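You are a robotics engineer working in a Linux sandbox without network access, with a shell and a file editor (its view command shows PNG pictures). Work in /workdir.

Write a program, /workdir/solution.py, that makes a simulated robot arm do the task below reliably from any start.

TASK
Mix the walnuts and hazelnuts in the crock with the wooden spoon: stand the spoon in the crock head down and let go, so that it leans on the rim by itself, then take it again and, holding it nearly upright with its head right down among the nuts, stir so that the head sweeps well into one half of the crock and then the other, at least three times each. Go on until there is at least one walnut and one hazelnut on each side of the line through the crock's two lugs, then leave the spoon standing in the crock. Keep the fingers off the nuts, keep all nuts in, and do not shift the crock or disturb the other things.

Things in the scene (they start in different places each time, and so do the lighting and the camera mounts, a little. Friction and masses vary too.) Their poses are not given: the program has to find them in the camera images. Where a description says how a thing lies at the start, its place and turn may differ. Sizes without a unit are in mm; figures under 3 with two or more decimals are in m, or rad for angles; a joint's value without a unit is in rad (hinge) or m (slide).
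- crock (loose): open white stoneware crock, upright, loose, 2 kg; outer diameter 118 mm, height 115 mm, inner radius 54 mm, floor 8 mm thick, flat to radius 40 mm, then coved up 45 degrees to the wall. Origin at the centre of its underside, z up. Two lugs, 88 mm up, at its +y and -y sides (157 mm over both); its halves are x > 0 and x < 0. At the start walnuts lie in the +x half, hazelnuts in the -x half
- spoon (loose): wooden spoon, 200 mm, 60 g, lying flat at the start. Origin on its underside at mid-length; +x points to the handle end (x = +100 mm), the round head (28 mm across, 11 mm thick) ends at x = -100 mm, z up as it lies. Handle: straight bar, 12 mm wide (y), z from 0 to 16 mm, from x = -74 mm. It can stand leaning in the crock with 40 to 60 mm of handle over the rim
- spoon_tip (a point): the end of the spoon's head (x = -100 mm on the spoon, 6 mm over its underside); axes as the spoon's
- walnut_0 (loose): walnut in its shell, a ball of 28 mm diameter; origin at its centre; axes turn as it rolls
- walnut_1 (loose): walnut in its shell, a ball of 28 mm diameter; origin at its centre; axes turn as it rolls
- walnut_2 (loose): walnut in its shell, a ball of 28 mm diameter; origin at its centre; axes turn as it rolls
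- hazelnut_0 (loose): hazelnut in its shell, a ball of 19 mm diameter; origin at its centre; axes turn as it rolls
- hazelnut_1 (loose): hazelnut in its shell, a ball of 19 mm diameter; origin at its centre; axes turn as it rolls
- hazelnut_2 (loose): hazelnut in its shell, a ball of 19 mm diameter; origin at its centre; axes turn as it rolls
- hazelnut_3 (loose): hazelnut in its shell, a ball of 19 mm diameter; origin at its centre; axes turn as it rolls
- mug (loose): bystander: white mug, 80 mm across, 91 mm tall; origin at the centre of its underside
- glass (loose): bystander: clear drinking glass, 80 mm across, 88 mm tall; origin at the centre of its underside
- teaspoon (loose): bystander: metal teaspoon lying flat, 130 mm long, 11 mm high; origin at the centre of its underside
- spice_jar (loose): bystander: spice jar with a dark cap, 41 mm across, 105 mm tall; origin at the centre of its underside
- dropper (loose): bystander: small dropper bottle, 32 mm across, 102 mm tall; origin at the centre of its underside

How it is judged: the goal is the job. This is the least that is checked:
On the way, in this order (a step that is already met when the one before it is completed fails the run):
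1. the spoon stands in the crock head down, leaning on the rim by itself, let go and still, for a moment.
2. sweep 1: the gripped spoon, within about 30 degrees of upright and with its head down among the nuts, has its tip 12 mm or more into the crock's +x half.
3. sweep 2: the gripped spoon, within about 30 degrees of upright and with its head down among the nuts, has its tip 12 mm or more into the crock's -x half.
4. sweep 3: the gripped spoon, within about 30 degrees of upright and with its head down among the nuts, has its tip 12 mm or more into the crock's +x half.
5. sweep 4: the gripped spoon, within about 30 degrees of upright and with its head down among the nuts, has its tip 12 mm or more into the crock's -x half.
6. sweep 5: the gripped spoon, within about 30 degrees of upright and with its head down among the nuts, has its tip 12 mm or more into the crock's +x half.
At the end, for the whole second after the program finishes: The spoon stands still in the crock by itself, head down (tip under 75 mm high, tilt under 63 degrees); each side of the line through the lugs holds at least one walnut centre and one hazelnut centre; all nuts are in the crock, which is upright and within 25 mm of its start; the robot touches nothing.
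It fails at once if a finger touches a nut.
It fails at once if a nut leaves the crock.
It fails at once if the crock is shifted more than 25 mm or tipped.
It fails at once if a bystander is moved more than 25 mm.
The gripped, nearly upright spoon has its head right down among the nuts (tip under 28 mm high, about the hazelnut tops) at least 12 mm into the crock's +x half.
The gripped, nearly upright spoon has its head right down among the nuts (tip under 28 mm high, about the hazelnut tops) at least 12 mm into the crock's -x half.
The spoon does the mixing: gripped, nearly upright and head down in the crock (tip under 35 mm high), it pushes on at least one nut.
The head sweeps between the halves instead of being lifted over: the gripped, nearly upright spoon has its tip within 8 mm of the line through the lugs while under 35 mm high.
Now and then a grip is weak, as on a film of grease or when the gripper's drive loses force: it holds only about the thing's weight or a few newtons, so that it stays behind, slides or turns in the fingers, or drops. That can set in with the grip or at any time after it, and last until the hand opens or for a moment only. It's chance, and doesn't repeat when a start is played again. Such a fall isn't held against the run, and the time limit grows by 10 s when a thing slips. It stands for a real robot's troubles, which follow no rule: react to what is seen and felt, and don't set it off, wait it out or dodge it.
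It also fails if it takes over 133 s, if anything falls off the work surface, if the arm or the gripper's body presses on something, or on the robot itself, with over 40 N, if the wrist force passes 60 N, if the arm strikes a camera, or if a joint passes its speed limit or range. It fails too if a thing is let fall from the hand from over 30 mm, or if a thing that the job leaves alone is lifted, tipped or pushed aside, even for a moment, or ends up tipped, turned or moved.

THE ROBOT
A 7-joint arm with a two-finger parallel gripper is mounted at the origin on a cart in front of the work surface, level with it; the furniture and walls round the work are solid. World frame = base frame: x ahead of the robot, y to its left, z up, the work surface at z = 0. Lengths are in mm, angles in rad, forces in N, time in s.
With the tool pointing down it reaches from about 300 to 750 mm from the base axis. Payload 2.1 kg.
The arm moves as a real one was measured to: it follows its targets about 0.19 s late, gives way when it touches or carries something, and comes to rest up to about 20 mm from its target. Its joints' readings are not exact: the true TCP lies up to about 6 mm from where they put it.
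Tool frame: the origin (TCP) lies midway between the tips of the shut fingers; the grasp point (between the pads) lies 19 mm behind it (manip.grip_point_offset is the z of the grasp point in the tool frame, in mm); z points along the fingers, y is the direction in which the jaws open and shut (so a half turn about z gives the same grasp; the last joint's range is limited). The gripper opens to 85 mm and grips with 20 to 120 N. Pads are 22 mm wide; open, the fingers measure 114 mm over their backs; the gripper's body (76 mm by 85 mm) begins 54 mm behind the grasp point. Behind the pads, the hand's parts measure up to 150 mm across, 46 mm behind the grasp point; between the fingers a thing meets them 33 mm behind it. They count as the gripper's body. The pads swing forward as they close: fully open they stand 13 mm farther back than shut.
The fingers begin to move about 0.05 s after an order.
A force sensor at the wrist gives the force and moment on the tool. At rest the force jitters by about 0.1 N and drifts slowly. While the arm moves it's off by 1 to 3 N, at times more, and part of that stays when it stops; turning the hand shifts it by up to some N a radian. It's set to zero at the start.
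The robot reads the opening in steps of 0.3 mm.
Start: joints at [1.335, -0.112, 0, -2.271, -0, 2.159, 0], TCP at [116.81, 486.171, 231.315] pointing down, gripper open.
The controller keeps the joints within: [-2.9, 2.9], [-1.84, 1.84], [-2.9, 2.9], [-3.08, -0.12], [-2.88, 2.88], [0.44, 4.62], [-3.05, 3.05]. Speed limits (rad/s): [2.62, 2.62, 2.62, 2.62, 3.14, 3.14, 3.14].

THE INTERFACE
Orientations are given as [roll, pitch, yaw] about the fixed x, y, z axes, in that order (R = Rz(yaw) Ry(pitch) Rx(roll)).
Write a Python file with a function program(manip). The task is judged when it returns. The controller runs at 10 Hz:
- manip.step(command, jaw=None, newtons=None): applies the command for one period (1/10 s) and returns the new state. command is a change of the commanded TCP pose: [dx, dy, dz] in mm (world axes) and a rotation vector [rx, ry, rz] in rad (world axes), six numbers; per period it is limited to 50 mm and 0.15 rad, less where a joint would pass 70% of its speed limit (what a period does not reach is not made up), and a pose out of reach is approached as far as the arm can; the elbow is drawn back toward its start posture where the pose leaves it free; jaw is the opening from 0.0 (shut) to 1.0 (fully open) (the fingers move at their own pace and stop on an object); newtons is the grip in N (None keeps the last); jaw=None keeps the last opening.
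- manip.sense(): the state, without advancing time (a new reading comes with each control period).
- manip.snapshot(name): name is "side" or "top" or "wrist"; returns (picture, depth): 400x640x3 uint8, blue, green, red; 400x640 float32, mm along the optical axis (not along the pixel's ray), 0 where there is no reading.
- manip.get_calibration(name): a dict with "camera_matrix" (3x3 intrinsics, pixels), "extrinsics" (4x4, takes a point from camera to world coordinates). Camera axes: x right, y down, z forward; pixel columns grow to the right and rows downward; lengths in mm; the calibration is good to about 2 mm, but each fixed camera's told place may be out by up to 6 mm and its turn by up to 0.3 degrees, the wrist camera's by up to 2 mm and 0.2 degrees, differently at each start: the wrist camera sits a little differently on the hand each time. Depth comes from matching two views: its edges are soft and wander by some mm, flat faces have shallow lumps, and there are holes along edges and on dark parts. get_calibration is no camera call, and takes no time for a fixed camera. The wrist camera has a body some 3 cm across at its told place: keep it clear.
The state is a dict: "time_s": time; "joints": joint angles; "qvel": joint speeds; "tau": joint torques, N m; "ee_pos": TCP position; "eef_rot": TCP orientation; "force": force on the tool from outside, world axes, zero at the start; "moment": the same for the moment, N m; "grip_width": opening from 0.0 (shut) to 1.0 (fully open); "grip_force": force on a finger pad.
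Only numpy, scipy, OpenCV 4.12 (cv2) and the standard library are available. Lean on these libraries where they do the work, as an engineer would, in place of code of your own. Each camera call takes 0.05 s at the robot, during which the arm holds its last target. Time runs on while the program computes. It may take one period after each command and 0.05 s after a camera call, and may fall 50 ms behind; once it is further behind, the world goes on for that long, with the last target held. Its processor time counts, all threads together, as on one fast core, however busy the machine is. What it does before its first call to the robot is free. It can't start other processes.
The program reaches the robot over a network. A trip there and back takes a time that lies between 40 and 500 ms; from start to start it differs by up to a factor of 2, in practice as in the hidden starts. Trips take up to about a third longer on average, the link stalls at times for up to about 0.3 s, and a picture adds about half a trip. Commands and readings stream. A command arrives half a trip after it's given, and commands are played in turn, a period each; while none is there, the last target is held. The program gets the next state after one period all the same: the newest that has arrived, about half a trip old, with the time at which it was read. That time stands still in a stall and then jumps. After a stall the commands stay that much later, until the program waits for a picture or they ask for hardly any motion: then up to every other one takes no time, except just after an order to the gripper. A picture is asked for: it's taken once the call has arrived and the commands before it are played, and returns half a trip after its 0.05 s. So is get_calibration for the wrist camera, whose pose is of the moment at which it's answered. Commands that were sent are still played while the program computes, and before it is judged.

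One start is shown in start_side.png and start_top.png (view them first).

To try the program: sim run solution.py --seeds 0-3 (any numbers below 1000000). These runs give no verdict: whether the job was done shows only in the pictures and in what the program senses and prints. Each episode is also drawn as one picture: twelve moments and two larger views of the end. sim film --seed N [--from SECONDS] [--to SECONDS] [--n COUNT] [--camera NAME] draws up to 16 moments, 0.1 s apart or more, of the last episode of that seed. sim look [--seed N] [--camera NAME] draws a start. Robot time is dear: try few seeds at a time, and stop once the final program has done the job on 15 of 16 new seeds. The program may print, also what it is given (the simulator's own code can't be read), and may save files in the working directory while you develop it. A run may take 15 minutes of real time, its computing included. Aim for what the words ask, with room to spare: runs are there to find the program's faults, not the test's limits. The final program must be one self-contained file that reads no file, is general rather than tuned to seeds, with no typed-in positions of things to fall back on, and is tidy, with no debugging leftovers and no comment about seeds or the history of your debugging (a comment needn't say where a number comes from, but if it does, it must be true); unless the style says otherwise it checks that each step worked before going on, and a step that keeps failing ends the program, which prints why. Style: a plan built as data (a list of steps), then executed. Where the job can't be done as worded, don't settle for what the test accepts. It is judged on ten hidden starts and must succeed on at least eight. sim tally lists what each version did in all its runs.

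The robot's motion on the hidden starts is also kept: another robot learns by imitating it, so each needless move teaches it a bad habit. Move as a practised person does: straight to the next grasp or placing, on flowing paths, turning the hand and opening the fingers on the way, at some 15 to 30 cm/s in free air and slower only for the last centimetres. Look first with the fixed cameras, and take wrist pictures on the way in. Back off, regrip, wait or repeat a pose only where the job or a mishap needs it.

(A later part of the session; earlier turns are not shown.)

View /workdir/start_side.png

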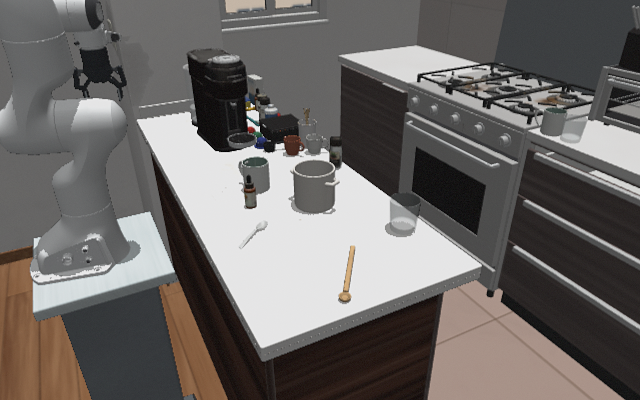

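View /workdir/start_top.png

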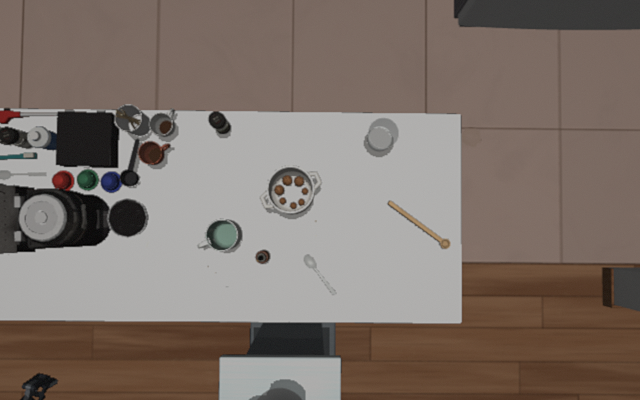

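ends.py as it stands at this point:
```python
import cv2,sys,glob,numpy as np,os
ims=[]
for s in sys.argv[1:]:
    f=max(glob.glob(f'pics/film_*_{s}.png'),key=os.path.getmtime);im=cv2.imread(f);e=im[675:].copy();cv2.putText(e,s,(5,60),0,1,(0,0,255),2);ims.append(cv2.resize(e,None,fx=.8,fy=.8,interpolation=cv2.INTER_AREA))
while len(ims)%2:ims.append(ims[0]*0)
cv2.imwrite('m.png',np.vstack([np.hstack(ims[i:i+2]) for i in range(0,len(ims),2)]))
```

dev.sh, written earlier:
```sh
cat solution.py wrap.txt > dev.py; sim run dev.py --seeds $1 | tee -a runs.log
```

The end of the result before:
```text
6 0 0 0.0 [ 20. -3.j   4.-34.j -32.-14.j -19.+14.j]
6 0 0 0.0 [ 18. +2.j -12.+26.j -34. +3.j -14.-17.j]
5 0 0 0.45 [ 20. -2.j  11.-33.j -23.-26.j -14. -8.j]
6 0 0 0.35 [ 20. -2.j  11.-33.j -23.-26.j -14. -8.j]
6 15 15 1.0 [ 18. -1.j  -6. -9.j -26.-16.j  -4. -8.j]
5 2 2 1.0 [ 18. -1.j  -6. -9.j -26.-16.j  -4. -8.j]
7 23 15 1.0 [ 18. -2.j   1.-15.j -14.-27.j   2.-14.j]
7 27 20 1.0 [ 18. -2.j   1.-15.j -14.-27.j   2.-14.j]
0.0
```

```bash
cd /workdir; sim run solution.py --seeds 300-305 | tee final2.log | grep -vE "\] (survey|pick|carry|stand|retake|stir|mix|leave)$|printed|drawn"; python3 ends.py 300 301 302 303 304 305
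```

View /workdir/m.png

```text
seed 300: ran (43.98 s, 0.73 s of it while the program computed)
  peaks (forces smoothed over 0.04 s; joint_speed as a share of its limit): {'wrist_N': 3.01, 'joint_speed': 0.5}
    [ 20.7 s] 'stir' failed: the grip did not hold
    [ 35.8 s] 6 sweeps so far, nuts mixed by 0 mm
    [ 38.6 s] 7 sweeps so far, nuts mixed by 24 mm
    [ 42.4 s] the spoon stands in the crock; both sides have both kinds of nut 25 mm or more from the line; the crock is within 5 mm of where it was
    [ 42.4 s] done
seed 301: ran (125.26 s, 5.3 s of it while the program computed)
  peaks (forces smoothed over 0.04 s; joint_speed as a share of its limit): {'wrist_N': 5.54, 'joint_speed': 0.54}
    [ 27.1 s] 6 sweeps so far, nuts mixed by 0 mm
    [ 30.2 s] 6 sweeps so far, nuts mixed by 0 mm
    [ 32.5 s] 6 sweeps so far, nuts mixed by 0 mm
    [ 34.9 s] 6 sweeps so far, nuts mixed by 0 mm
    [ 37.2 s] 6 sweeps so far, nuts mixed by 0 mm
    [ 39.6 s] 6 sweeps so far, nuts mixed by 0 mm
    [ 42.5 s] 7 sweeps so far, nuts mixed by 0 mm
    [ 45.2 s] 7 sweeps so far, nuts mixed by 0 mm
    [ 47.6 s] 7 sweeps so far, nuts mixed by 0 mm
    [ 49.5 s] 7 sweeps so far, nuts mixed by 0 mm
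    [ 51.3 s] 7 sweeps so far, nuts mixed by 0 mm
    [ 54.0 s] 7 sweeps so far, nuts mixed by 0 mm
    [ 56.8 s] 7 sweeps so far, nuts mixed by 0 mm
    [ 59.1 s] 7 sweeps so far, nuts mixed by 0 mm
    [ 62.2 s] 8 sweeps so far, nuts mixed by 0 mm
    [ 64.1 s] 8 sweeps so far, nuts mixed by 0 mm
    [ 66.5 s] 8 sweeps so far, nuts mixed by 0 mm
    [ 69.2 s] 8 sweeps so far, nuts mixed by 0 mm
    [ 71.9 s] 8 sweeps so far, nuts mixed by 0 mm
    [ 74.7 s] 8 sweeps so far, nuts mixed by 0 mm
    [ 77.0 s] 8 sweeps so far, nuts mixed by 0 mm
    [ 79.4 s] 8 sweeps so far, nuts mixed by 0 mm
    [ 81.7 s] 8 sweeps so far, nuts mixed by 0 mm
    [ 84.1 s] 8 sweeps so far, nuts mixed by 0 mm
    [ 86.4 s] 8 sweeps so far, nuts mixed by 0 mm
    [ 88.2 s] 8 sweeps so far, nuts mixed by 0 mm
    [ 91.0 s] 8 sweeps so far, nuts mixed by 0 mm
    [ 93.7 s] 8 sweeps so far, nuts mixed by 0 mm
    [ 96.1 s] 8 sweeps so far, nuts mixed by 0 mm
    [ 98.2 s] 8 sweeps so far, nuts mixed by 0 mm
    [101.4 s] 8 sweeps so far, nuts mixed by 0 mm
    [103.7 s] 8 sweeps so far, nuts mixed by 0 mm
    [105.5 s] 8 sweeps so far, nuts mixed by 0 mm
    [107.7 s] 8 sweeps so far, nuts mixed by 0 mm
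    [110.0 s] 8 sweeps so far, nuts mixed by 0 mm
    [112.8 s] 8 sweeps so far, nuts mixed by 0 mm
    [114.6 s] 8 sweeps so far, nuts mixed by 0 mm
    [117.0 s] 8 sweeps so far, nuts mixed by 0 mm
    [118.9 s] 8 sweeps so far, nuts mixed by 0 mm
    [122.5 s] looking under the handle
    [123.8 s] stopped: the nuts are not seen to be mixed, and no time is left for more stirring
seed 302: ran (51.18 s, 1.18 s of it while the program computed)
  peaks (forces smoothed over 0.04 s; joint_speed as a share of its limit): {'wrist_N': 4.08, 'joint_speed': 0.4}
    [ 15.4 s] 'stand' failed: the spoon does not stand in the crock
    [ 15.4 s] search
    [ 16.6 s] line up
    [ 32.1 s] 4 sweeps so far, nuts mixed by 0 mm
    [ 35.9 s] 6 sweeps so far, nuts mixed by 0 mm
    [ 38.8 s] 8 sweeps so far, nuts mixed by 0 mm
    [ 41.5 s] 8 sweeps so far, nuts mixed by 0 mm
    [ 44.2 s] 8 sweeps so far, nuts mixed by 8 mm
    [ 48.4 s] looking under the handle
    [ 49.7 s] the spoon stands in the crock; both sides have both kinds of nut 10 mm or more from the line; the crock is within 2 mm of where it was
    [ 49.7 s] done
seed 303: ran (47.88 s, 0.64 s of it while the program computed)
  peaks (forces smoothed over 0.04 s; joint_speed as a share of its limit): {'wrist_N': 9.01, 'joint_speed': 0.54}
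    [ 13.5 s] the spoon's tip has moved 13 mm in the hand
    [ 23.5 s] 'stir' failed: the grip did not hold
    [ 38.6 s] 6 sweeps so far, nuts mixed by 0 mm
    [ 42.0 s] 8 sweeps so far, nuts mixed by 13 mm
    [ 46.3 s] the spoon stands in the crock; both sides have both kinds of nut 24 mm or more from the line; the crock is within 4 mm of where it was
    [ 46.3 s] done
seed 304: ran (46.83 s, 0.97 s of it while the program computed)
  peaks (forces smoothed over 0.04 s; joint_speed as a share of its limit): {'wrist_N': 8.45, 'joint_speed': 0.5}
    [ 27.8 s] 6 sweeps so far, nuts mixed by 0 mm
    [ 31.1 s] 6 sweeps so far, nuts mixed by 0 mm
    [ 34.2 s] 6 sweeps so far, nuts mixed by 1 mm
    [ 36.1 s] 6 sweeps so far, nuts mixed by 1 mm
    [ 38.9 s] 6 sweeps so far, nuts mixed by 0 mm
    [ 41.6 s] 6 sweeps so far, nuts mixed by 23 mm
    [ 45.3 s] the spoon stands in the crock; both sides have both kinds of nut 17 mm or more from the line; the crock is within 6 mm of where it was
    [ 45.3 s] done
seed 305: ran (42.79 s, 0.57 s of it while the program computed)
  peaks (forces smoothed over 0.04 s; joint_speed as a share of its limit): {'wrist_N': 4.38, 'joint_speed': 0.53}
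    [ 22.3 s] the spoon's tip has moved 12 mm in the hand
    [ 22.3 s] 'stir' failed: the grip did not hold
    [ 37.2 s] 6 sweeps so far, nuts mixed by 8 mm
    [ 41.2 s] the spoon stands in the crock; both sides have both kinds of nut 14 mm or more from the line; the crock is within 1 mm of where it was
    [ 41.2 s] done
6 run
```

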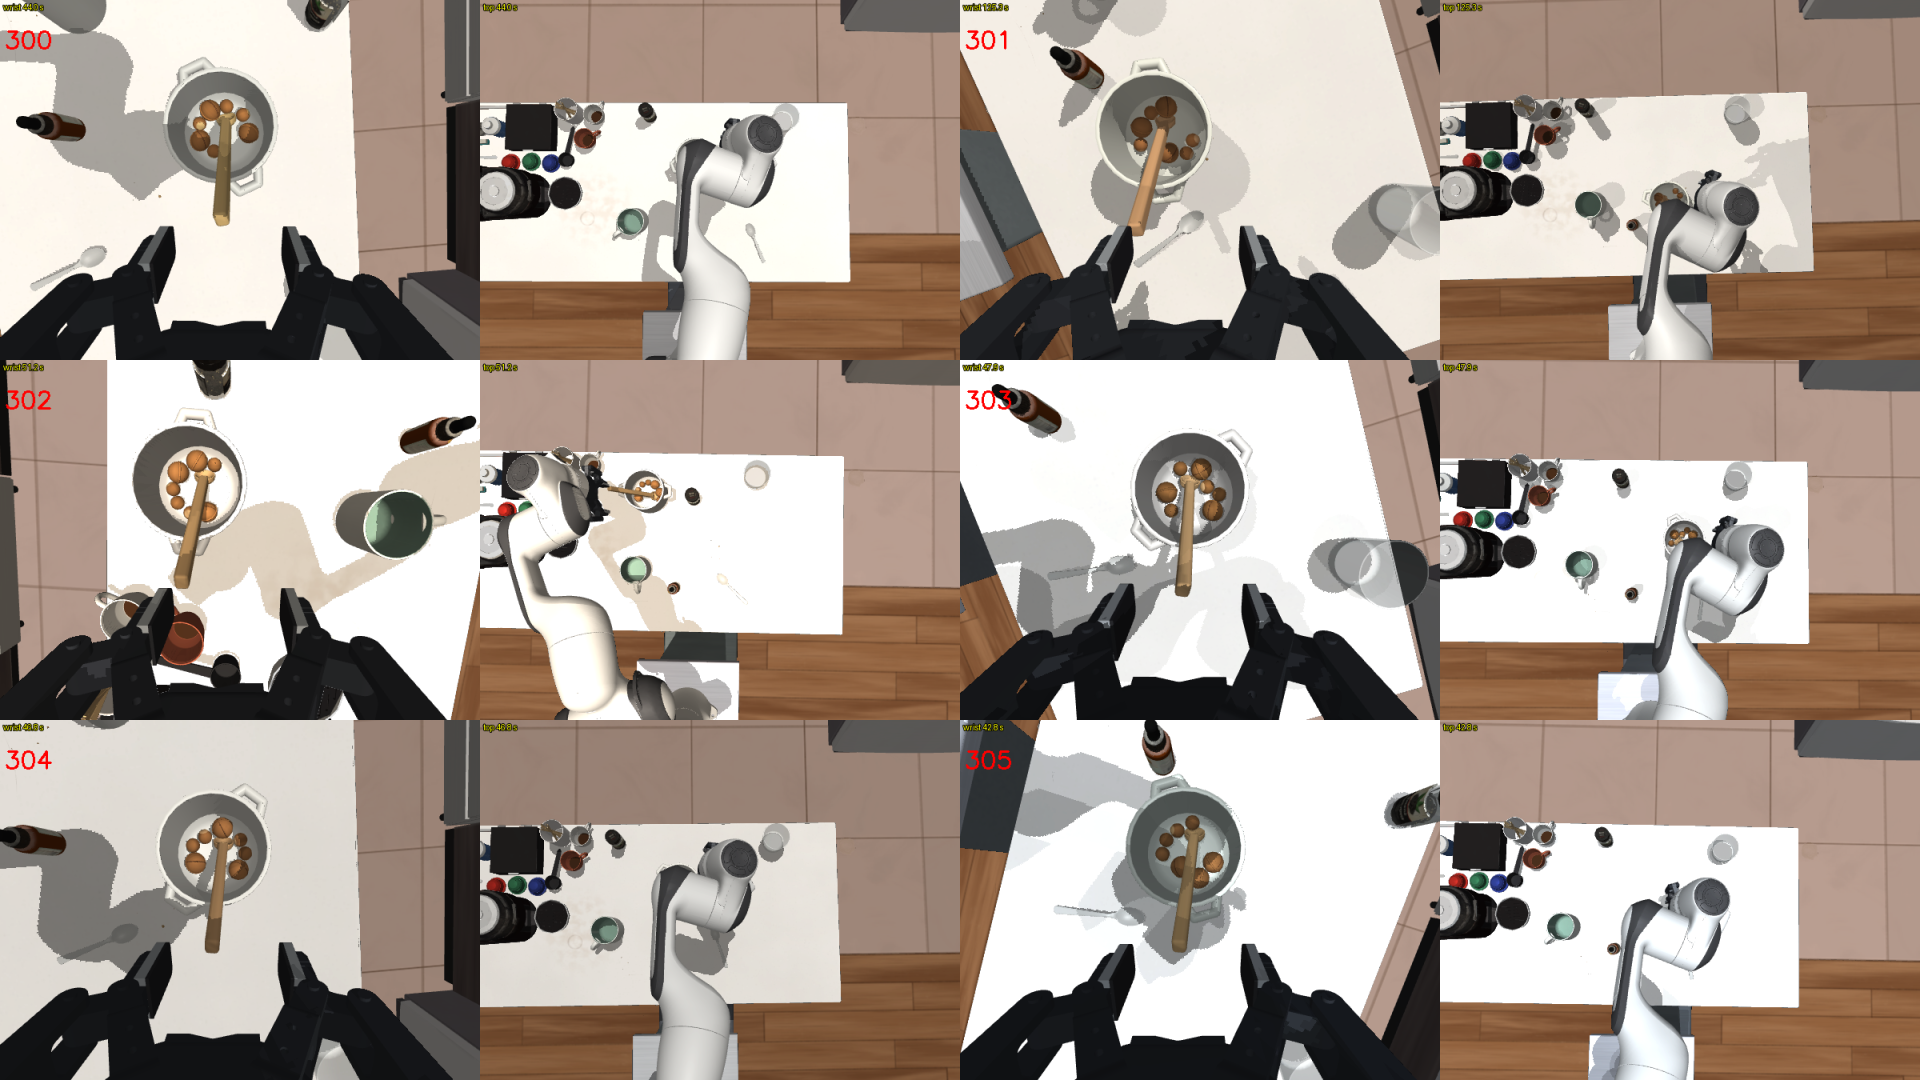

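```bash
cd /workdir && cat solution.py
```

```bash
cd /workdir && cat dev.sh wrap.txt show.py nuts.py tr.py ed.py ends.py; ls; cat final2.log | tail -120
```

```text
"""Mix the nuts in the crock with the wooden spoon.

The job is the list PLAN at the end of the file. Lengths are in mm, angles in rad.

A hand pose is (x, y, z, heading, tilt): the TCP, the direction in which the wrist camera's
side of the hand faces, and how far the fingers point that way instead of straight down.
The jaw axis is always level.
"""
from dataclasses import dataclass
from itertools import product
from typing import Callable

import cv2
import numpy as np
from scipy.interpolate import BSpline
from scipy.ndimage import uniform_filter1d
from scipy.optimize import least_squares
from scipy.spatial.transform import Rotation

# The things
CROCK_INNER, CROCK_OUTER, CROCK_HEIGHT, CROCK_FLOOR, CROCK_FLAT = 54.0, 59.0, 115.0, 8.0, 40.0
SPOON_LENGTH, HANDLE_HALF, HEAD_RADIUS = 200.0, 8.0, 14.0
WALNUT, HAZELNUT = 14.0, 9.5
NUT_RADII = np.array([WALNUT] * 3 + [HAZELNUT] * 4)

# The robot
PERIOD = 0.1
LINKS = [(0, 333, 0), (0, 0, -1), (0, 316, 1), (82.5, 0, 1), (-82.5, 384, -1), (0, 0, 1), (88, 0, 1)]
TOOL_LENGTH = 280.4
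START_JOINTS = np.array([1.335, -0.112, 0, -2.271, 0, 2.159, 0])
POSTURE_PULL = 0.05 * np.array([0, 1, 1, 1, 1, 1, 0])
# Inside the joint ranges, and short of the stretched elbow and the straight wrist.
JOINT_LOW = np.array([-2.7, -1.65, -2.7, -2.95, -2.7, 0.65, -2.92])
JOINT_HIGH = np.array([2.7, 1.65, 2.7, -0.75, 2.7, 2.85, 2.92])
JOINT_SPEED = 0.55 * np.array([2.62, 2.62, 2.62, 2.62, 3.14, 3.14, 3.14])
JOINT_FRICTION = np.array([4, 6, 4, 5, 10, 6, 12]) * 1e-3      # how far each joint stops short
JAW_SPAN, PAD_HALF, GRIP_NEWTONS = 85.0, 11.0, 80.0
HAND_BALLS = np.array([                                        # x, y, z, radius in the tool frame
    (0, 24, -14, 14), (0, -24, -14, 14), (0, 42, -62, 24), (0, -42, -62, 24), (0, 0, -110, 46),
    (0, 0, -160, 48), (0, 0, -215, 56), (0, 0, -275, 70), (-83, -8, -142, 24)], float)

# The way of working
FAST, SLOW, TURN_SPEED, RAMP_TIME = 280.0, 50.0, 1.25, 0.45
PICK_JAW, FREE_JAW = 40.0, 62.0
PICK_AT, RETAKE_AT, CLEAR_AT = 168.0, 164.0, 203.0      # from the spoon's tip to the TCP
FIRST_STAND, LAST_STAND = 14.0, 20.0    # from the crock's centre to the standing spoon's tip
STIR_RADIUS = 35.0                      # near the wall: on a small circle nuts wedge outside the head
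STIR_HEIGHT, STIR_SPEED = 14.0, 90.0
SWEEPS, SWEEP_REACH, SWEEP_HEIGHT = 6, 17.0, 23.0
MIXED_MARGIN, FINAL_MARGIN = 6.0, 3.0   # from the lugs' line, before and after the spoon is let go
NUDGE_ALLOWANCE, LEAN_TIME = 8.0, 1.1
SLIP_LIMIT, WEAK_NEWTONS = 5.0, 20.0
GRIP_SETTLING = 4.5                     # the tip may shift this much more as the fingers shut
MAX_FAILURES, TIME_LIMIT, CROCK_SHIFT_LIMIT = 4, 128.0, 18.0
UP = np.array([0.0, 0.0, 1.0])


class Mishap(Exception):
    """A step did not work."""


class GiveUp(Exception):
    """The job cannot be finished."""


class SpoonLost(Mishap):
    """The spoon is not where it should be and has to be looked for."""


# ---------------------------------------------------------------- geometry

def unit(vector):
    return vector / np.linalg.norm(vector)


def level(heading):
    return np.array([np.cos(heading), np.sin(heading), 0.0])


def near_angle(angle, reference):
    return reference + (angle - reference + np.pi) % (2 * np.pi) - np.pi


def orientation(poses):
    poses = np.asarray(poses, float)
    angles = [np.full_like(poses[..., 4], np.pi), poses[..., 4], poses[..., 3] + np.pi]
    return Rotation.from_euler("xyz", np.stack(angles, -1))


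def shifted(pose, shift):
    return pose + np.r_[shift, 0, 0]


def curve(controls, count=40):
    """A smooth path from the first control pose to the last that rounds the ones between."""
    if len(controls) == 2:
        return np.linspace(*controls, count)
    knots = np.r_[0, 0, np.linspace(0, 1, len(controls) - 1), 1, 1]
    return BSpline(knots, np.array(controls), 2)(np.linspace(0, 1, count))


@dataclass
class Frame:
    origin: np.ndarray
    rotation: np.ndarray

    @staticmethod
    def of_state(state):
        return Frame(np.array(state["ee_pos"]), Rotation.from_euler("xyz", state["eef_rot"]).as_matrix())

    @staticmethod
    def of_pose(pose):
        return Frame(pose[:3], orientation(pose).as_matrix())

    def to_world(self, points):
        return points @ self.rotation.T + self.origin

    def to_local(self, points):
        return (points - self.origin) @ self.rotation


@dataclass
class Spoon:
    """The handle's centre line, from the tip of the head to the end of the handle."""
    tip: np.ndarray
    end: np.ndarray

    @property
    def axis(self):
        return unit(self.end - self.tip)

    @property
    def tilt(self):
        return np.arccos(self.axis[2])

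    @property
    def heading(self):
        return np.arctan2(-self.axis[1], -self.axis[0])

    def at(self, distance):
        return self.tip + distance * self.axis

    def mapped(self, transform):
        return Spoon(transform(self.tip), transform(self.end))


def grip_angle(held):
    """The angle between the fingers and a spoon given in the tool frame."""
    return np.arctan2(held.axis[0], -held.axis[2])


def hand_for(held, tip, heading, spoon_tilt):
    """The hand pose that puts the held spoon's tip at a point, its head slanting toward heading."""
    pose = np.r_[tip, heading, spoon_tilt - grip_angle(held)]
    return shifted(pose, -orientation(pose).apply(held.tip))


@dataclass
class Crock:
    base: np.ndarray            # the centre of its underside
    lug_angle: float
    lug_evidence: int = 0

    def radius(self, points):
        return np.linalg.norm(points[..., :2] - self.base[:2], axis=-1)

    def side(self, points):
        """Signed distance from the line through the lugs."""
        return (points - self.base) @ level(self.lug_angle + np.pi / 2)

    def stand(self, heading, offset):
        """Tip and tilt of a spoon that rests on the floor and is just short of the rim."""
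        run = offset + CROCK_INNER - HANDLE_HALF - 2
        tilt = np.arctan2(run, CROCK_HEIGHT - CROCK_FLOOR)
        height = CROCK_FLOOR + HANDLE_HALF * np.sin(tilt)
        return self.base + offset * level(heading) + height * UP, tilt

    def holds(self, spoon):
        return self.radius(spoon.tip) < CROCK_OUTER and spoon.tip[2] < self.base[2] + 60 and spoon.tilt < 1.0


# ---------------------------------------------------------------- arm model and path choice

def forward(joints):
    """TCP positions, tool rotations and Jacobians (m, rad) for rows of joint angles."""
    cos, sin = np.cos(joints), np.sin(joints)
    x, y, z = (np.tile(axis, (len(joints), 1)) for axis in np.eye(3))
    origin, origins, axes = np.zeros_like(x), [], []
    for i, (offset, length, twist) in enumerate(LINKS):
        if twist:
            y, z = twist * z, -twist * y
        origin = origin + offset * x + length * z
        x, y = cos[:, i, None] * x + sin[:, i, None] * y, cos[:, i, None] * y - sin[:, i, None] * x
        origins.append(origin)
        axes.append(z)
    tcp, axes = origin + TOOL_LENGTH * z, np.stack(axes, 1)
    linear = np.cross(axes, tcp[:, None] - np.stack(origins, 1)) / 1000
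    return tcp, np.stack([x, y, z], -1), np.concatenate([linear, axes], 2).transpose(0, 2, 1)


def track(paths, joints):
    """Predict the joint angles and Jacobians along paths (path, sample, pose)."""
    joints = np.broadcast_to(joints, (len(paths), 7))
    goals = orientation(paths.reshape(-1, 5)).as_matrix().reshape(*paths.shape[:2], 3, 3)
    angles, jacobians = [], []
    for i in range(paths.shape[1]):
        tcp, rotation, jacobian = forward(joints)
        turn = goals[:, i] @ rotation.transpose(0, 2, 1)
        turn = (turn - turn.transpose(0, 2, 1))[:, [2, 0, 1], [1, 2, 0]] / 2
        pull = POSTURE_PULL * (START_JOINTS - joints)
        error = np.c_[(paths[:, i, :3] - tcp) / 1000, turn][..., None] - jacobian @ pull[..., None]
        transposed = jacobian.transpose(0, 2, 1)
        change = transposed @ np.linalg.solve(jacobian @ transposed + 1e-4 * np.eye(6), error)
        joints = joints + np.clip(change[..., 0] + pull, -0.5, 0.5)
        angles.append(joints)
        jacobians.append(jacobian)
    return np.stack(angles, 1), np.stack(jacobians, 1)


class Grid:
    """A map of the work area seen from above."""
    CORNER, CELL, SHAPE = np.array([100.0, -700.0]), 4.0, (220, 370)

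    @classmethod
    def cells(cls, points):
        index = np.round((points[..., :2] - cls.CORNER) / cls.CELL).astype(int)
        return tuple(np.moveaxis(np.clip(index, 0, np.array(cls.SHAPE) - 1), -1, 0))

    @classmethod
    def mark(cls, points):
        grid = np.zeros(cls.SHAPE, np.uint8)
        grid[cls.cells(points)] = 1
        return grid

    @classmethod
    def distance(cls, points):
        return cv2.distanceTransform(1 - cls.mark(points), cv2.DIST_L2, 5) * cls.CELL


class Obstacles:
    """What stands on the table, as low and tall columns."""

    def __init__(self, view):
        points = view.points[view.valid]
        points = points[np.linalg.norm(points[:, :2], axis=1) > 300]
        points = points[(points[:, 0] > 290) & (points[:, 2] > 32)]
        self.layers = [(Grid.distance(points), CROCK_HEIGHT), (Grid.distance(points[points[:, 2] > 150]), 380)]

    def clearance(self, paths):
        """The least room round the hand along each path."""
        poses = paths.reshape(-1, 5)
        centres = HAND_BALLS[:, :3] @ orientation(poses).as_matrix().transpose(0, 2, 1) + poses[:, None, :3]
        cells = Grid.cells(centres)
        room = np.min([np.hypot(distance[cells], np.maximum(centres[..., 2] - top, 0))
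                       for distance, top in self.layers], axis=0) - HAND_BALLS[:, 3]
        return room.reshape(len(paths), -1).min(1)


def path_costs(paths, joints, obstacles):
    """Cost of each path (joint travel, awkward joints, lack of room) and the joints at its end."""
    paths = np.array(paths)
    angles, _ = track(paths, joints)
    travel = np.linalg.norm(np.diff(angles, axis=1), axis=2).sum(1)
    excess = np.maximum(np.maximum(JOINT_LOW - angles, angles - JOINT_HIGH), 0).max(1).sum(1)
    crowding = np.maximum(18 - obstacles.clearance(paths), 0)
    return travel + 25 * excess + 0.4 * crowding, angles[:, -1]


# ---------------------------------------------------------------- seeing

class View:
    """A picture with its depth as world points, and its colours balanced on the table top."""

    def __init__(self, picture, depth, matrix, camera, hand=None):
        self.matrix, self.camera, self.hand, self.depth = np.array(matrix), camera, hand, depth
        rows, columns = np.indices(depth.shape, np.float32)
        rays = np.dstack([(columns - matrix[0][2]) / matrix[0][0], (rows - matrix[1][2]) / matrix[1][1],
                          np.ones_like(rows)])
        self.rays = cv2.transform(rays.astype(np.float32), camera.rotation)
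        self.points = self.rays * depth[..., None] + camera.origin.astype(np.float32)
        self.valid = depth > 0
        self.table = self.valid & (np.abs(self.points[..., 2]) < 12)
        sample = picture[::4, ::4][self.table[::4, ::4]]
        white = np.median(sample, axis=0) if len(sample) > 50 else np.ones(3)
        balanced = cv2.transform(picture, np.diag(white.min() / white))
        hue, saturation, value = cv2.split(cv2.cvtColor(balanced, cv2.COLOR_BGR2HSV_FULL))
        self.brown = (saturation > 55) & (hue > 7) & (hue < 42) & (value > 22)

    def on_plane(self, mask, height):
        rays = self.rays[mask].astype(float)
        return self.camera.origin + rays * ((height - self.camera.origin[2]) / rays[:, 2:])

    def project(self, points):
        pixels = self.camera.to_local(points) @ self.matrix.T
        return pixels[..., :2] / pixels[..., 2:]

    def table_height(self, near):
        """The table's height at a place, from a plane through the table round it."""
        points = self.points[::4, ::4][self.table[::4, ::4]] - np.r_[near[:2], 0]
        points = points[np.linalg.norm(points[:, :2], axis=1) < 170]
        if len(points) < 200:
            return 0.0
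        terms = np.c_[np.ones(len(points)), points[:, :2]]
        fit = least_squares(lambda plane: terms @ plane - points[:, 2], np.zeros(3), lambda _: terms, loss="cauchy")
        return fit.x[0]


def blobs(mask, least):
    """The mask's connected parts of at least so many pixels, largest first."""
    _, labels, stats, _ = cv2.connectedComponentsWithStats(mask.astype(np.uint8))
    order = 1 + np.argsort(-stats[1:, cv2.CC_STAT_AREA])
    return (labels == label for label in order if stats[label, cv2.CC_STAT_AREA] >= least)


def principal_line(points):
    centre = points.mean(0)
    return centre, np.linalg.eigh(np.cov(points.T))[1][:, -1]


def find_lying_spoon(view, support=0.0):
    """The spoon lying level at a height: a brown bar of the right length with a head at one end."""
    height = np.where(view.valid, view.points[..., 2], support)
    over_table = cv2.dilate((view.valid & (height > -25)).astype(np.uint8), np.ones((3, 3), np.uint8)) > 0
    for blob in blobs(view.brown & over_table & (np.abs(height - support) < 35), 100):
        points = view.on_plane(blob, support + HANDLE_HALF + 1)
        centre, axis = principal_line(points)
        along, across = (points - centre) @ axis, (points - centre) @ np.cross(UP, axis)
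        low, high = np.percentile(along, [0.3, 99.7])
        if abs(high - low - SPOON_LENGTH) > 25 or across.std() > 10:
            continue
        centre = centre + axis * (low + high) / 2 - UP
        ends = [along < low + 2 * HEAD_RADIUS, along > high - 2 * HEAD_RADIUS]
        widths = [across[end].std() for end in ends]
        heights = [np.percentile(height[blob][end], 80) for end in ends]
        if view.hand is not None and abs(heights[0] - heights[1]) > 8 and max(widths) < 1.5 * min(widths):
            head = np.argmax(heights)       # it lies on its edge
        elif max(widths) > 1.25 * min(widths):
            head = np.argmax(widths)
        else:
            continue
        reach = axis * SPOON_LENGTH / 2 * (1 if head == 0 else -1)
        return Spoon(centre - reach, centre + reach)
    return None


def line_distance(points, centre, axis):
    return np.linalg.norm(np.cross(points - centre, axis), axis=-1)


def fit_spoon(view, region, endward):
    """The spoon from its handle in a region of a wrist picture; endward tells which way the handle's end lies."""
    mask = view.brown & region
    core = cv2.erode(mask.astype(np.uint8), np.ones((7, 7), np.uint8)).astype(bool) & view.valid
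    points = view.points[core].astype(float)
    if len(points) < 80:
        return None
    points = points[::max(1, len(points) // 1000)]
    pairs = points[np.random.default_rng(0).integers(len(points), size=(60, 2))]
    lines = [(a, unit(b - a)) for a, b in pairs if np.linalg.norm(b - a) > 20]
    if not lines:
        return None
    centre, axis = max(lines, key=lambda line: np.sum(line_distance(points, *line) < 5))
    for _ in range(2):
< truncated lines 364-803 >
...t seen")
        self.obstacles = Obstacles(view)

    def choose_pick(self):
        """The grasp, and the way the spoon will lean, that suit the arm best up to the stirring."""
        arm, nearest = self.arm, near_angle(self.spoon.heading, self.arm.pose[3])
        other = nearest - 2 * np.pi * np.sign(nearest - arm.pose[3])
        # At the end of the last joint's range the jaws may stand a little askew; they turn the spoon as they shut.
        options = list(product((nearest, other), (0, -0.12, 0.12, -0.24, 0.24), np.arange(0, 0.8, 0.15)))
        grasps = [pick_pose(self.spoon, heading + skew, tilt) for heading, skew, tilt in options]
        paths = []
        for grasp in grasps:
            controls = approach_controls(arm.pose, grasp)
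            paths.append(np.r_[curve(controls, 36), curve([controls[-1], grasp], 5)])
        costs, joints = path_costs(paths, arm.state["joints"], self.obstacles)
        costs += [15 * abs(skew) - 4 * tilt for _, skew, tilt in options]
        choices = list(product(np.argsort(costs)[:6], np.radians(np.arange(-150, 151, 30))))
        paths = []
        for i, turn in choices:
            held, heading = self.spoon.mapped(Frame.of_pose(grasps[i]).to_local), grasps[i][3] + turn
            tip, tilt = self.crock.stand(heading, FIRST_STAND)
            standing = hand_for(held, tip, heading, tilt)
            controls = carry_controls(grasps[i], held, self.crock, heading)
            paths.append(np.r_[curve(controls, 24), curve([controls[-1], standing], 4),
                               curve([standing, np.r_[standing[:4], tilt + 0.15]], 8)])
        first = [i for i, _ in choices]
        total = costs[first] + path_costs(paths, joints[first], self.obstacles)[0]
        i, turn = choices[total.argmin()]
        return grasps[i], grasps[i][3] + turn

    def pick(self):
        arm = self.arm
        grasp, self.stand_heading = self.choose_pick()
        arm.jaw = PICK_JAW
        arm.follow(curve(approach_controls(arm.pose, grasp), 50))
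        view = arm.look("wrist")
        arm.retrim()
        on_rim = self.spoon.tip[2] > CROCK_HEIGHT / 2
        seen = find_lying_spoon(view, self.crock.base[2] + CROCK_HEIGHT if on_rim else view.table_height(grasp))
        if seen is None or seen.axis @ self.spoon.axis < 0.8:
            raise SpoonLost("the wrist camera does not see the spoon as expected")
        if self.crock.lug_evidence == 0 and self.held is None:
            # Until the wrist camera has seen the crock, take it to be misplaced as the spoon was.
            self.crock.base += np.clip(seen.at(SPOON_LENGTH / 2) - self.spoon.at(SPOON_LENGTH / 2), -12, 12)
        grasp = pick_pose(seen, grasp[3] + near_angle(seen.heading - self.spoon.heading, 0), grasp[4])
        if self.obstacles.clearance(grasp[None, None])[0] < -12 and not on_rim:
            raise SpoonLost("there is no room for the hand at the spoon's handle")
        arm.move(shifted(grasp, 45 * UP), grasp, gentle=15)
        if not arm.arrive([6, 6, 2.5]) and np.abs(arm.error()[:3]).max() > 6:
            raise SpoonLost("the hand did not get to the handle")
        self.grip(seen)

    def grip(self, spoon):
        """Take hold of a spoon; the fingers centre its handle and line it up."""
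        self.arm.grip()
        self.held = spoon.mapped(self.arm.hand.to_local)
        self.held.tip[1] = self.held.end[1] = 0
        self.slip_limit = SLIP_LIMIT + GRIP_SETTLING

    def carry(self):
        arm = self.arm
        arm.follow(curve(carry_controls(arm.pose, self.held, self.crock, self.stand_heading), 50))
        view = arm.look("wrist")
        arm.retrim()
        self.crock = refine_crock(view, self.crock)
        self.update_hold(view, find_carried_spoon(view))

    def update_hold(self, view, seen):
        """Go on with the spoon as it is seen to lie in the hand; tell whether it has slipped."""
        if seen is None:
            raise Mishap("the spoon is not seen in the hand")
        before, self.held = self.held, seen.mapped(view.hand.to_local)
        slip = np.linalg.norm(self.held.tip - before.tip)
        slipped, self.slip_limit = slip > self.slip_limit, SLIP_LIMIT
        if slipped:
            self.say(f"the spoon's tip has moved {slip:.0f} mm in the hand")
        return slipped

    def set_down(self, offset):
        """Lower the tip to the crock's floor, lean the handle to the rim and let go."""
        arm, heading = self.arm, self.arm.pose[3]
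        tip, tilt = self.crock.stand(heading, offset)
        now = self.held.mapped(Frame.of_pose(arm.pose).to_world).tip
        now_tilt = arm.pose[4] + grip_angle(self.held)
        controls = [hand_for(self.held, tip, heading, lean) for lean in np.linspace(min(now_tilt, tilt), tilt, 3)]
        if now[2] > CROCK_HEIGHT / 2:
            above = [shifted(controls[0], share * (now[2] - tip[2]) * UP) for share in (1, 0.5)]
            arm.move(*above, *controls, gentle=22)
        else:       # slowly, or the tip wobbles and kicks the nuts
            arm.follow(curve([arm.pose, *controls[1:]], 41), pace=LEAN_TIME / 40)
        arm.arrive([5, 5, 4], push=False)
        self.spoon = self.held.mapped(arm.hand.to_world)
        if not self.crock.holds(self.spoon):
            raise Mishap("the spoon's head did not get down into the crock")
        arm.release()

    def see_standing(self):
        view = self.arm.look("wrist")
        self.arm.retrim()
        self.crock = refine_crock(view, self.crock)
        self.spoon = find_upright_spoon(view, self.crock)
        if self.spoon is None or not self.crock.holds(self.spoon):
            raise SpoonLost("the spoon does not stand in the crock")
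        self.nuts = find_nuts(view, self.crock, self.spoon)
        if self.crock_start is None:
            self.crock_start = self.crock.base

    def stand(self):
        self.set_down(FIRST_STAND)
        self.arm.move(aligned_pose(self.spoon, CLEAR_AT, self.arm.pose[3]))
        self.see_standing()

    def retake(self):
        arm = self.arm
        heading = near_angle(2 * self.spoon.heading, 2 * arm.pose[3]) / 2
        end = arm.hand.to_local(self.spoon.end)
        if abs(heading - arm.pose[3]) > 0.6 or abs(end[1]) > 40 + max(end[2], 0):
            return "line up"
        grasp = aligned_pose(self.spoon, RETAKE_AT, heading)
        arm.move(aligned_pose(self.spoon, CLEAR_AT, heading), grasp, gentle=10)
        if not arm.arrive([5, 5, 5]) and np.abs(arm.error()[:3]).max() > 10:
            raise SpoonLost("the hand did not get to the handle")
        self.grip(self.spoon)
        if abs(heading - self.stand_heading) > 0.5:
            centre, headings = self.crock.base + STIR_HEIGHT * UP, np.linspace(heading, self.stand_heading, 6)
            arm.move(*[hand_for(self.held, centre, turned, 0) for turned in headings])

    def stroke(self, route, circling=False):
        """Stir along a route, then look: count the sweeps if the grip has held, and find the nuts."""
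        arm, held = self.arm, self.held
        path = stirring_path(arm.pose, held, self.crock, self.stand_heading, route)
        places, lengths = route * np.exp(1j * self.stand_heading), np.abs(np.diff(route))
        covered = np.r_[0, np.cumsum(lengths)]
        first, rest_force = len(arm.history), arm.state["force"]

        def steer(index):
            if arm.state["grip_force"] < WEAK_NEWTONS:
                return None
            done = np.interp(index, np.arange(len(path)), covered)
            if circling and done > 110 and np.linalg.norm(arm.state["force"] - rest_force) < 3.5:
                self.circling.learn(arm.hand.to_world(held.tip) - self.crock.base)
            return min(done / 30, 1) * self.circling.shift(np.interp(done, covered, places))

        arm.follow(path, pace=lengths / STIR_SPEED + 1e-4, steer=steer)
        view = arm.look("wrist")
        self.crock = refine_crock(view, self.crock)
        seen = find_upright_spoon(view, self.crock)
        if self.update_hold(view, seen) or min(state["grip_force"] for state in arm.history[first:]) < WEAK_NEWTONS:
            raise Mishap("the grip did not hold")
        self.count_sweeps(arm.history[first:])
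        self.nuts = find_nuts(view, self.crock, seen)
        self.say(f"{len(self.sweeps)} sweeps so far, nuts mixed by {self.sure_margin():.0f} mm")

    def sure_margin(self):
        return self.nuts.margin(self.crock, LAST_STAND * np.exp(1j * self.stand_heading))

    def count_sweeps(self, states):
        for state in states:
            spoon = self.held.mapped(Frame.of_state(state).to_world)
            side = self.crock.side(spoon.tip)
            well_in = abs(side) > SWEEP_REACH and spoon.tip[2] - self.crock.base[2] < SWEEP_HEIGHT and spoon.tilt < 0.4
            if well_in and (not self.sweeps or self.sweeps[-1] * side < 0):
                self.sweeps.append(np.sign(side))

    def stir(self):
        for _ in range(2):
            turns = (SWEEPS - len(self.sweeps) + 1) // 2
            if turns > 0:
                self.stroke(tip_route(0.45, 2 * np.pi * turns - 0.45, 40 * turns), circling=True)
        if len(self.sweeps) < SWEEPS:
            raise Mishap("the head does not sweep far enough into both halves")

    def reason_to_stop(self):
        if self.arm.time > TIME_LIMIT - 10:
            return "no time is left for more stirring"
        if self.crock.radius(self.crock_start) > CROCK_SHIFT_LIMIT:
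            return "the crock is being dragged along"
        return None

    def mix(self):
        while self.sure_margin() < MIXED_MARGIN and not self.reason_to_stop():
            self.stroke(best_route(self.nuts, self.crock, self.stand_heading, self.random))

    def leave(self):
        arm = self.arm
        self.set_down(LAST_STAND)
        heading = arm.pose[3]
        away = np.r_[arm.pose[:3] + 70 * UP - 10 * level(heading), heading, 0.2]
        arm.move(shifted(arm.pose, 25 * self.spoon.axis), away)
        self.see_standing()
        if self.nuts.margin(self.crock) < FINAL_MARGIN:
            self.look_under_handle()
        margin = self.nuts.margin(self.crock)
        if margin < FINAL_MARGIN and self.reason_to_stop():
            raise GiveUp(f"the nuts are not seen to be mixed, and {self.reason_to_stop()}")
        if margin < FINAL_MARGIN:
            raise Mishap("the nuts are no longer seen to be mixed")
        self.say(f"the spoon stands in the crock; both sides have both kinds of nut {margin:.0f} mm or more "
                 f"from the line; the crock is within {self.crock.radius(self.crock_start):.0f} mm of where it was")

    def look_under_handle(self):
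        """Look again from one side, if nuts hidden by the handle may well complete the mixing."""
        guesses = np.array([self.nuts.guess(self.random) for _ in range(20)])
        if np.mean(mixing_margin(guesses, NUT_RADII, self.crock.lug_angle, np.inf) >= FINAL_MARGIN) < 0.25:
            return
        self.say("looking under the handle")
        before, sideways = self.nuts.seen, level(self.arm.pose[3] + np.pi / 2)
        side = np.sign((self.spoon.tip - self.spoon.end) @ sideways)
        self.arm.move(shifted(self.arm.pose, 45 * side * sideways + 10 * UP))
        self.see_standing()
        for nut in before:
            self.nuts.add(*nut)

    def search(self):
        """Open the hand and look for the spoon: from here, from over the crock, then with the arm aside."""
        arm = self.arm
        arm.release()
        heading = arm.pose[3]
        over = np.r_[self.crock.base - 40 * level(self.stand_heading) + 270 * UP, self.stand_heading, 0.1]
        aside = np.r_[380 * level(0.5) + 330 * UP, np.clip(heading, 1.5, 5.5), 0]
        here = np.r_[arm.pose[:2], max(arm.pose[2], 110), arm.pose[3:]]
        for pose in (here, over, aside):
            if np.any(pose != arm.pose):
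                arm.move(np.r_[arm.pose[:2], max(arm.pose[2], pose[2]), arm.pose[3:]], pose)
            for camera in ("wrist", "top", "side"):
                view = arm.look(camera)
                if camera == "wrist":
                    self.spoon = find_upright_spoon(view, self.crock)
                    if self.spoon is not None and self.crock.holds(self.spoon):
                        return "line up"
                self.spoon = find_lying_spoon(view) or find_lying_spoon(view, CROCK_HEIGHT)
                if self.spoon is not None:
                    return "pick"
        raise Mishap("no camera sees the spoon")

    def line_up(self):
        """Bring the hand behind the handle of a spoon that leans another way than planned."""
        arm = self.arm
        nearest = near_angle(2 * self.spoon.heading, 2 * arm.pose[3]) / 2
        paths = []
        for half_turns in (-2, -1, 0, 1, 2):
            behind = aligned_pose(self.spoon, SPOON_LENGTH + 20, nearest + half_turns * np.pi)
            lifted = [np.r_[pose[:2], max(pose[2], 250), pose[3:]] for pose in (arm.pose, behind)]
            paths.append(curve([arm.pose, *lifted, behind], 60))
        costs = path_costs(paths, arm.state["joints"], self.obstacles)[0]
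        arm.follow(paths[np.argmin(costs + [2 * (path[-1, 4] < 0) for path in paths])])
        self.see_standing()


# ---------------------------------------------------------------- the plan

@dataclass(frozen=True)
class Step:
    name: str
    action: Callable            # raises Mishap if it did not work; may return the name of the next step
    then: str | None
    on_mishap: str


PLAN = [
    Step("survey", Job.survey, then="pick", on_mishap="survey"),
    Step("pick", Job.pick, then="carry", on_mishap="search"),
    Step("carry", Job.carry, then="stand", on_mishap="stand"),
    Step("stand", Job.stand, then="retake", on_mishap="carry"),
    Step("retake", Job.retake, then="stir", on_mishap="search"),
    Step("stir", Job.stir, then="mix", on_mishap="stand"),
    Step("mix", Job.mix, then="leave", on_mishap="stand"),
    Step("leave", Job.leave, then=None, on_mishap="retake"),
    # Only after a mishap. A lost spoon leads to the search from any step.
    Step("search", Job.search, then="pick", on_mishap="search"),
    Step("line up", Job.line_up, then="retake", on_mishap="search"),
]


def program(manip):
    job, steps = Job(manip), {step.name: step for step in PLAN}
    failures = dict.fromkeys(steps, 0)
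    name = PLAN[0].name
    while name:
        step = steps[name]
        if job.arm.time > TIME_LIMIT:
            return job.say(f"stopped before '{name}': out of time")
        job.say(name)
        try:
            name = step.action(job) or step.then
        except GiveUp as reason:
            return job.say(f"stopped: {reason}")
        except Mishap as mishap:
            job.say(f"'{name}' failed: {mishap}")
            failures[name] += 1
            if failures[name] >= MAX_FAILURES:
                return job.say(f"stopped: '{name}' keeps failing")
            name = "search" if isinstance(mishap, SpoonLost) else step.on_mishap
    return job.say("done")
```

```text
cat solution.py wrap.txt > dev.py; sim run dev.py --seeds $1 | tee -a runs.log


_program = program
def program(manip):
    import pickle, time, traceback
    rec = dict(steps=[], pics=[], cal={}, views=[])
    class M:
        def __getattr__(s, n): return getattr(manip, n)
        def step(s, c, j=None, n=None):
            st = manip.step(c, j, n); rec['steps'].append((np.array(c), j, st, _arm[0].pose.copy())); return st
    _arm = []
    vi, ai = View.__init__, Arm.__init__
    def v(self, picture, depth, matrix, camera, hand=None):
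        rec['views'].append((picture, depth, matrix, (camera.origin, camera.rotation), hand and (hand.origin, hand.rotation), len(rec['steps'])))
        vi(self, picture, depth, matrix, camera, hand)
    def a(self, m):
        _arm.append(self); ai(self, m)
    View.__init__, Arm.__init__ = v, a
    np.set_printoptions(precision=2, suppress=True)
    rec['side0'] = manip.snapshot('side')[0]
    try: _program(M())
    except Exception: print(traceback.format_exc())
    rec['side1'] = manip.snapshot('side')[0]
    name = f'd/r_{time.time_ns() // 1000000 % 10**9}.pkl'; print('REC', name)
    pickle.dump(rec, open(name, 'wb'))
import pickle,sys,numpy as np,cv2
from solution import *
np.set_printoptions(precision=2,suppress=True,linewidth=200)
def load(f):
    r=pickle.load(open(f,'rb'))
    r['V']=[View(p,d,K,Frame(*c),h and Frame(*h)) for p,d,K,c,h,n in r['views']]
    return r
if __name__=='__main__':
    r=load(sys.argv[1]);ims=[]
    for k,v in enumerate(r['views']):
        im=v[0].copy();im=np.clip(im*1.4,0,255).astype(np.uint8);cv2.putText(im,f'{k} @{v[5]}',(5,25),0,.8,(0,0,255),2);ims.append(im)
    ims=ims[1:]
    while len(ims)%3:ims.append(ims[0]*0)
    cv2.imwrite(sys.argv[2],np.vstack([np.hstack(ims[i:i+3]) for i in range(0,len(ims),3)]))
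from show import *
import time
ims=[]
for f in sys.argv[1:]:
    r=load(f);c=find_crock(r['V'][0])
    for k,v in enumerate(r['V']):
        if k<2 or v.hand is None: continue
        c=refine_crock(v,c)
        if k<3: continue
        sp=find_upright_spoon(v,c)
        if sp is None or not c.holds(sp):continue
        t=time.process_time();n=[(a,c.base+[b.real,b.imag,8+a]) for a,b in find_nuts(v,c,sp).seen];t=time.process_time()-t
        im=r['views'][k][0];u0=np.clip(v.project(c.base+20*UP).astype(int)-65,0,[510,270])
        im=im[u0[1]:u0[1]+130,u0[0]:u0[0]+130];im=cv2.resize(np.clip(im*(170/np.percentile(im,90)),0,255).astype(np.uint8),None,fx=2.4,fy=2.4)
        P=lambda p:tuple(((v.project(p)-u0+.5)*2.4).astype(int).tolist())
        for x in n:
            cv2.circle(im,P(x[1]),int(2.4*x[0]*302.8/v.camera.to_local(x[1])[2]),(0,0,255) if x[0]>10 else (0,255,0),1)
            cv2.putText(im,'%.0f'%(x[2]*100 if len(x)>2 else c.side(x[1])),P(x[1]),0,.45,(255,255,255),1)
        cv2.line(im,P(c.base+20*UP+54*level(c.lug_angle)),P(c.base+20*UP-54*level(c.lug_angle)),(255,0,0))
        cv2.putText(im,f'{f[-8:-4]} {k}',(3,14),0,.5,(0,255,255),1)
        ims.append(im)
print(t)
while len(ims)%6:ims.append(ims[0]*0)
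cv2.imwrite('m.png',np.vstack([np.hstack(ims[i:i+6]) for i in range(0,len(ims),6)]))
from show import *
r=pickle.load(open(sys.argv[1],'rb'));a,b=int(sys.argv[2]),int(sys.argv[3])
vs={v[5]:v for v in r['views']}
for i in range(a,min(b,len(r['steps']))):
    c,j,s,p=r['steps'][i]
    if i in vs and vs[i][4]:print('   PIC',vs[i][4][0])
    print(i,'%.2f'%s['time_s'],p,s['ee_pos'].round(1),'qv %.2f'%abs(s['qvel']).max(),'F',s['force'].round(1),'w %.1f %.0f'%(s['grip_width']*85,s['grip_force']))
s=open('solution.py').read()
def rep(a,b):
    global s
    assert s.count(a)==1,(a,s.count(a))
    s=s.replace(a,b)
def block(a,b,new):
    global s
    i=s.index(a);j=s.index(b,i) if b else len(s)
    s=s[:i]+new+s[j:]
def save():open('solution.py','w').write(s)
import cv2,sys,glob,numpy as np,os
ims=[]
for s in sys.argv[1:]:
    f=max(glob.glob(f'pics/film_*_{s}.png'),key=os.path.getmtime);im=cv2.imread(f);e=im[675:].copy();cv2.putText(e,s,(5,60),0,1,(0,0,255),2);ims.append(cv2.resize(e,None,fx=.8,fy=.8,interpolation=cv2.INTER_AREA))
while len(ims)%2:ims.append(ims[0]*0)
cv2.imwrite('m.png',np.vstack([np.hstack(ims[i:i+2]) for i in range(0,len(ims),2)]))
d
dev.py
dev.sh
e1.py
ed.py
edit1.py
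edit10.py
edit11.py
edit2.py
edit3.py
edit4.py
edit5.py
edit6.py
edit7.py
edit8.py
edit9.py
ends.py
final.log
final2.log
inj.py
inj.txt
kin.py
m.png
m0.png
m1.png
model.py
nuts.py
pics
plot.py
probe.py
runs.log
s1.pkl
s2.pkl
seeds.py
show.py
solution.py
start_side.png
start_top.png
strokes.py
t1.py
t10.py
t11.py
t12.py
t13.py
t14.py
t2.py
t3.py
t4.py
t5.py
t6.py
t7.py
t8.py
t9.py
tip.py
tr.py
trk.py
v1.py
viz.py
wrap.txt
    [ 49.5 s] 7 sweeps so far, nuts mixed by 0 mm
    [ 51.3 s] 7 sweeps so far, nuts mixed by 0 mm
    [ 54.0 s] 7 sweeps so far, nuts mixed by 0 mm
    [ 56.8 s] 7 sweeps so far, nuts mixed by 0 mm
    [ 59.1 s] 7 sweeps so far, nuts mixed by 0 mm
    [ 62.2 s] 8 sweeps so far, nuts mixed by 0 mm
    [ 64.1 s] 8 sweeps so far, nuts mixed by 0 mm
    [ 66.5 s] 8 sweeps so far, nuts mixed by 0 mm
    [ 69.2 s] 8 sweeps so far, nuts mixed by 0 mm
    [ 71.9 s] 8 sweeps so far, nuts mixed by 0 mm
    [ 74.7 s] 8 sweeps so far, nuts mixed by 0 mm
    [ 77.0 s] 8 sweeps so far, nuts mixed by 0 mm
    [ 79.4 s] 8 sweeps so far, nuts mixed by 0 mm
    [ 81.7 s] 8 sweeps so far, nuts mixed by 0 mm
    [ 84.1 s] 8 sweeps so far, nuts mixed by 0 mm
    [ 86.4 s] 8 sweeps so far, nuts mixed by 0 mm
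    [ 88.2 s] 8 sweeps so far, nuts mixed by 0 mm
    [ 91.0 s] 8 sweeps so far, nuts mixed by 0 mm
    [ 93.7 s] 8 sweeps so far, nuts mixed by 0 mm
    [ 96.1 s] 8 sweeps so far, nuts mixed by 0 mm
    [ 98.2 s] 8 sweeps so far, nuts mixed by 0 mm
    [101.4 s] 8 sweeps so far, nuts mixed by 0 mm
    [103.7 s] 8 sweeps so far, nuts mixed by 0 mm
    [105.5 s] 8 sweeps so far, nuts mixed by 0 mm
    [107.7 s] 8 sweeps so far, nuts mixed by 0 mm
    [110.0 s] 8 sweeps so far, nuts mixed by 0 mm
    [112.8 s] 8 sweeps so far, nuts mixed by 0 mm
    [114.6 s] 8 sweeps so far, nuts mixed by 0 mm
    [117.0 s] 8 sweeps so far, nuts mixed by 0 mm
    [118.9 s] 8 sweeps so far, nuts mixed by 0 mm
    [118.9 s] leave
    [122.5 s] looking under the handle
    [123.8 s] stopped: the nuts are not seen to be mixed, and no time is left for more stirring
seed 302: ran (51.18 s, 1.18 s of it while the program computed)
  peaks (forces smoothed over 0.04 s; joint_speed as a share of its limit): {'wrist_N': 4.08, 'joint_speed': 0.4}
  printed:
    [  0.0 s] survey
    [  0.0 s] pick
    [  8.1 s] carry
    [ 11.7 s] stand
    [ 15.4 s] 'stand' failed: the spoon does not stand in the crock
    [ 15.4 s] search
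    [ 16.6 s] line up
    [ 20.5 s] retake
    [ 23.4 s] stir
    [ 32.1 s] 4 sweeps so far, nuts mixed by 0 mm
    [ 35.9 s] 6 sweeps so far, nuts mixed by 0 mm
    [ 35.9 s] mix
    [ 38.8 s] 8 sweeps so far, nuts mixed by 0 mm
    [ 41.5 s] 8 sweeps so far, nuts mixed by 0 mm
    [ 44.2 s] 8 sweeps so far, nuts mixed by 8 mm
    [ 44.2 s] leave
    [ 48.4 s] looking under the handle
    [ 49.7 s] the spoon stands in the crock; both sides have both kinds of nut 10 mm or more from the line; the crock is within 2 mm of where it was
    [ 49.7 s] done
seed 303: ran (47.88 s, 0.64 s of it while the program computed)
  peaks (forces smoothed over 0.04 s; joint_speed as a share of its limit): {'wrist_N': 9.01, 'joint_speed': 0.54}
  printed:
    [  0.0 s] survey
    [  0.0 s] pick
    [ 10.0 s] carry
    [ 13.5 s] the spoon's tip has moved 13 mm in the hand
    [ 13.5 s] stand
    [ 18.4 s] retake
    [ 21.4 s] stir
    [ 23.5 s] 'stir' failed: the grip did not hold
    [ 23.5 s] stand
    [ 27.3 s] retake
    [ 29.8 s] stir
    [ 38.6 s] 6 sweeps so far, nuts mixed by 0 mm
    [ 38.6 s] mix
    [ 42.0 s] 8 sweeps so far, nuts mixed by 13 mm
    [ 42.0 s] leave
    [ 46.3 s] the spoon stands in the crock; both sides have both kinds of nut 24 mm or more from the line; the crock is within 4 mm of where it was
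    [ 46.3 s] done
seed 304: ran (46.83 s, 0.97 s of it while the program computed)
  peaks (forces smoothed over 0.04 s; joint_speed as a share of its limit): {'wrist_N': 8.45, 'joint_speed': 0.5}
  printed:
    [  0.0 s] survey
    [  0.0 s] pick
    [  8.5 s] carry
    [ 11.9 s] stand
    [ 16.6 s] retake
    [ 19.3 s] stir
    [ 27.8 s] 6 sweeps so far, nuts mixed by 0 mm
    [ 27.8 s] mix
    [ 31.1 s] 6 sweeps so far, nuts mixed by 0 mm
    [ 34.2 s] 6 sweeps so far, nuts mixed by 1 mm
    [ 36.1 s] 6 sweeps so far, nuts mixed by 1 mm
    [ 38.9 s] 6 sweeps so far, nuts mixed by 0 mm
    [ 41.6 s] 6 sweeps so far, nuts mixed by 23 mm
    [ 41.6 s] leave
    [ 45.3 s] the spoon stands in the crock; both sides have both kinds of nut 17 mm or more from the line; the crock is within 6 mm of where it was
    [ 45.3 s] done
seed 305: ran (42.79 s, 0.57 s of it while the program computed)
  peaks (forces smoothed over 0.04 s; joint_speed as a share of its limit): {'wrist_N': 4.38, 'joint_speed': 0.53}
  printed:
    [  0.0 s] survey
    [  0.0 s] pick
    [  9.4 s] carry
    [ 12.9 s] stand
    [ 17.3 s] retake
    [ 19.3 s] stir
    [ 22.3 s] the spoon's tip has moved 12 mm in the hand
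    [ 22.3 s] 'stir' failed: the grip did not hold
    [ 22.3 s] stand
    [ 25.9 s] retake
    [ 28.7 s] stir
    [ 37.2 s] 6 sweeps so far, nuts mixed by 8 mm
    [ 37.2 s] mix
    [ 37.2 s] leave
    [ 41.2 s] the spoon stands in the crock; both sides have both kinds of nut 14 mm or more from the line; the crock is within 1 mm of where it was
    [ 41.2 s] done
seed 300 drawn, picture: /workdir/pics/film_41_300.png
seed 301 drawn, picture: /workdir/pics/film_41_301.png
seed 302 drawn, picture: /workdir/pics/film_41_302.png
seed 303 drawn, picture: /workdir/pics/film_41_303.png
seed 304 drawn, picture: /workdir/pics/film_41_304.png
seed 305 drawn, picture: /workdir/pics/film_41_305.png
6 run
```

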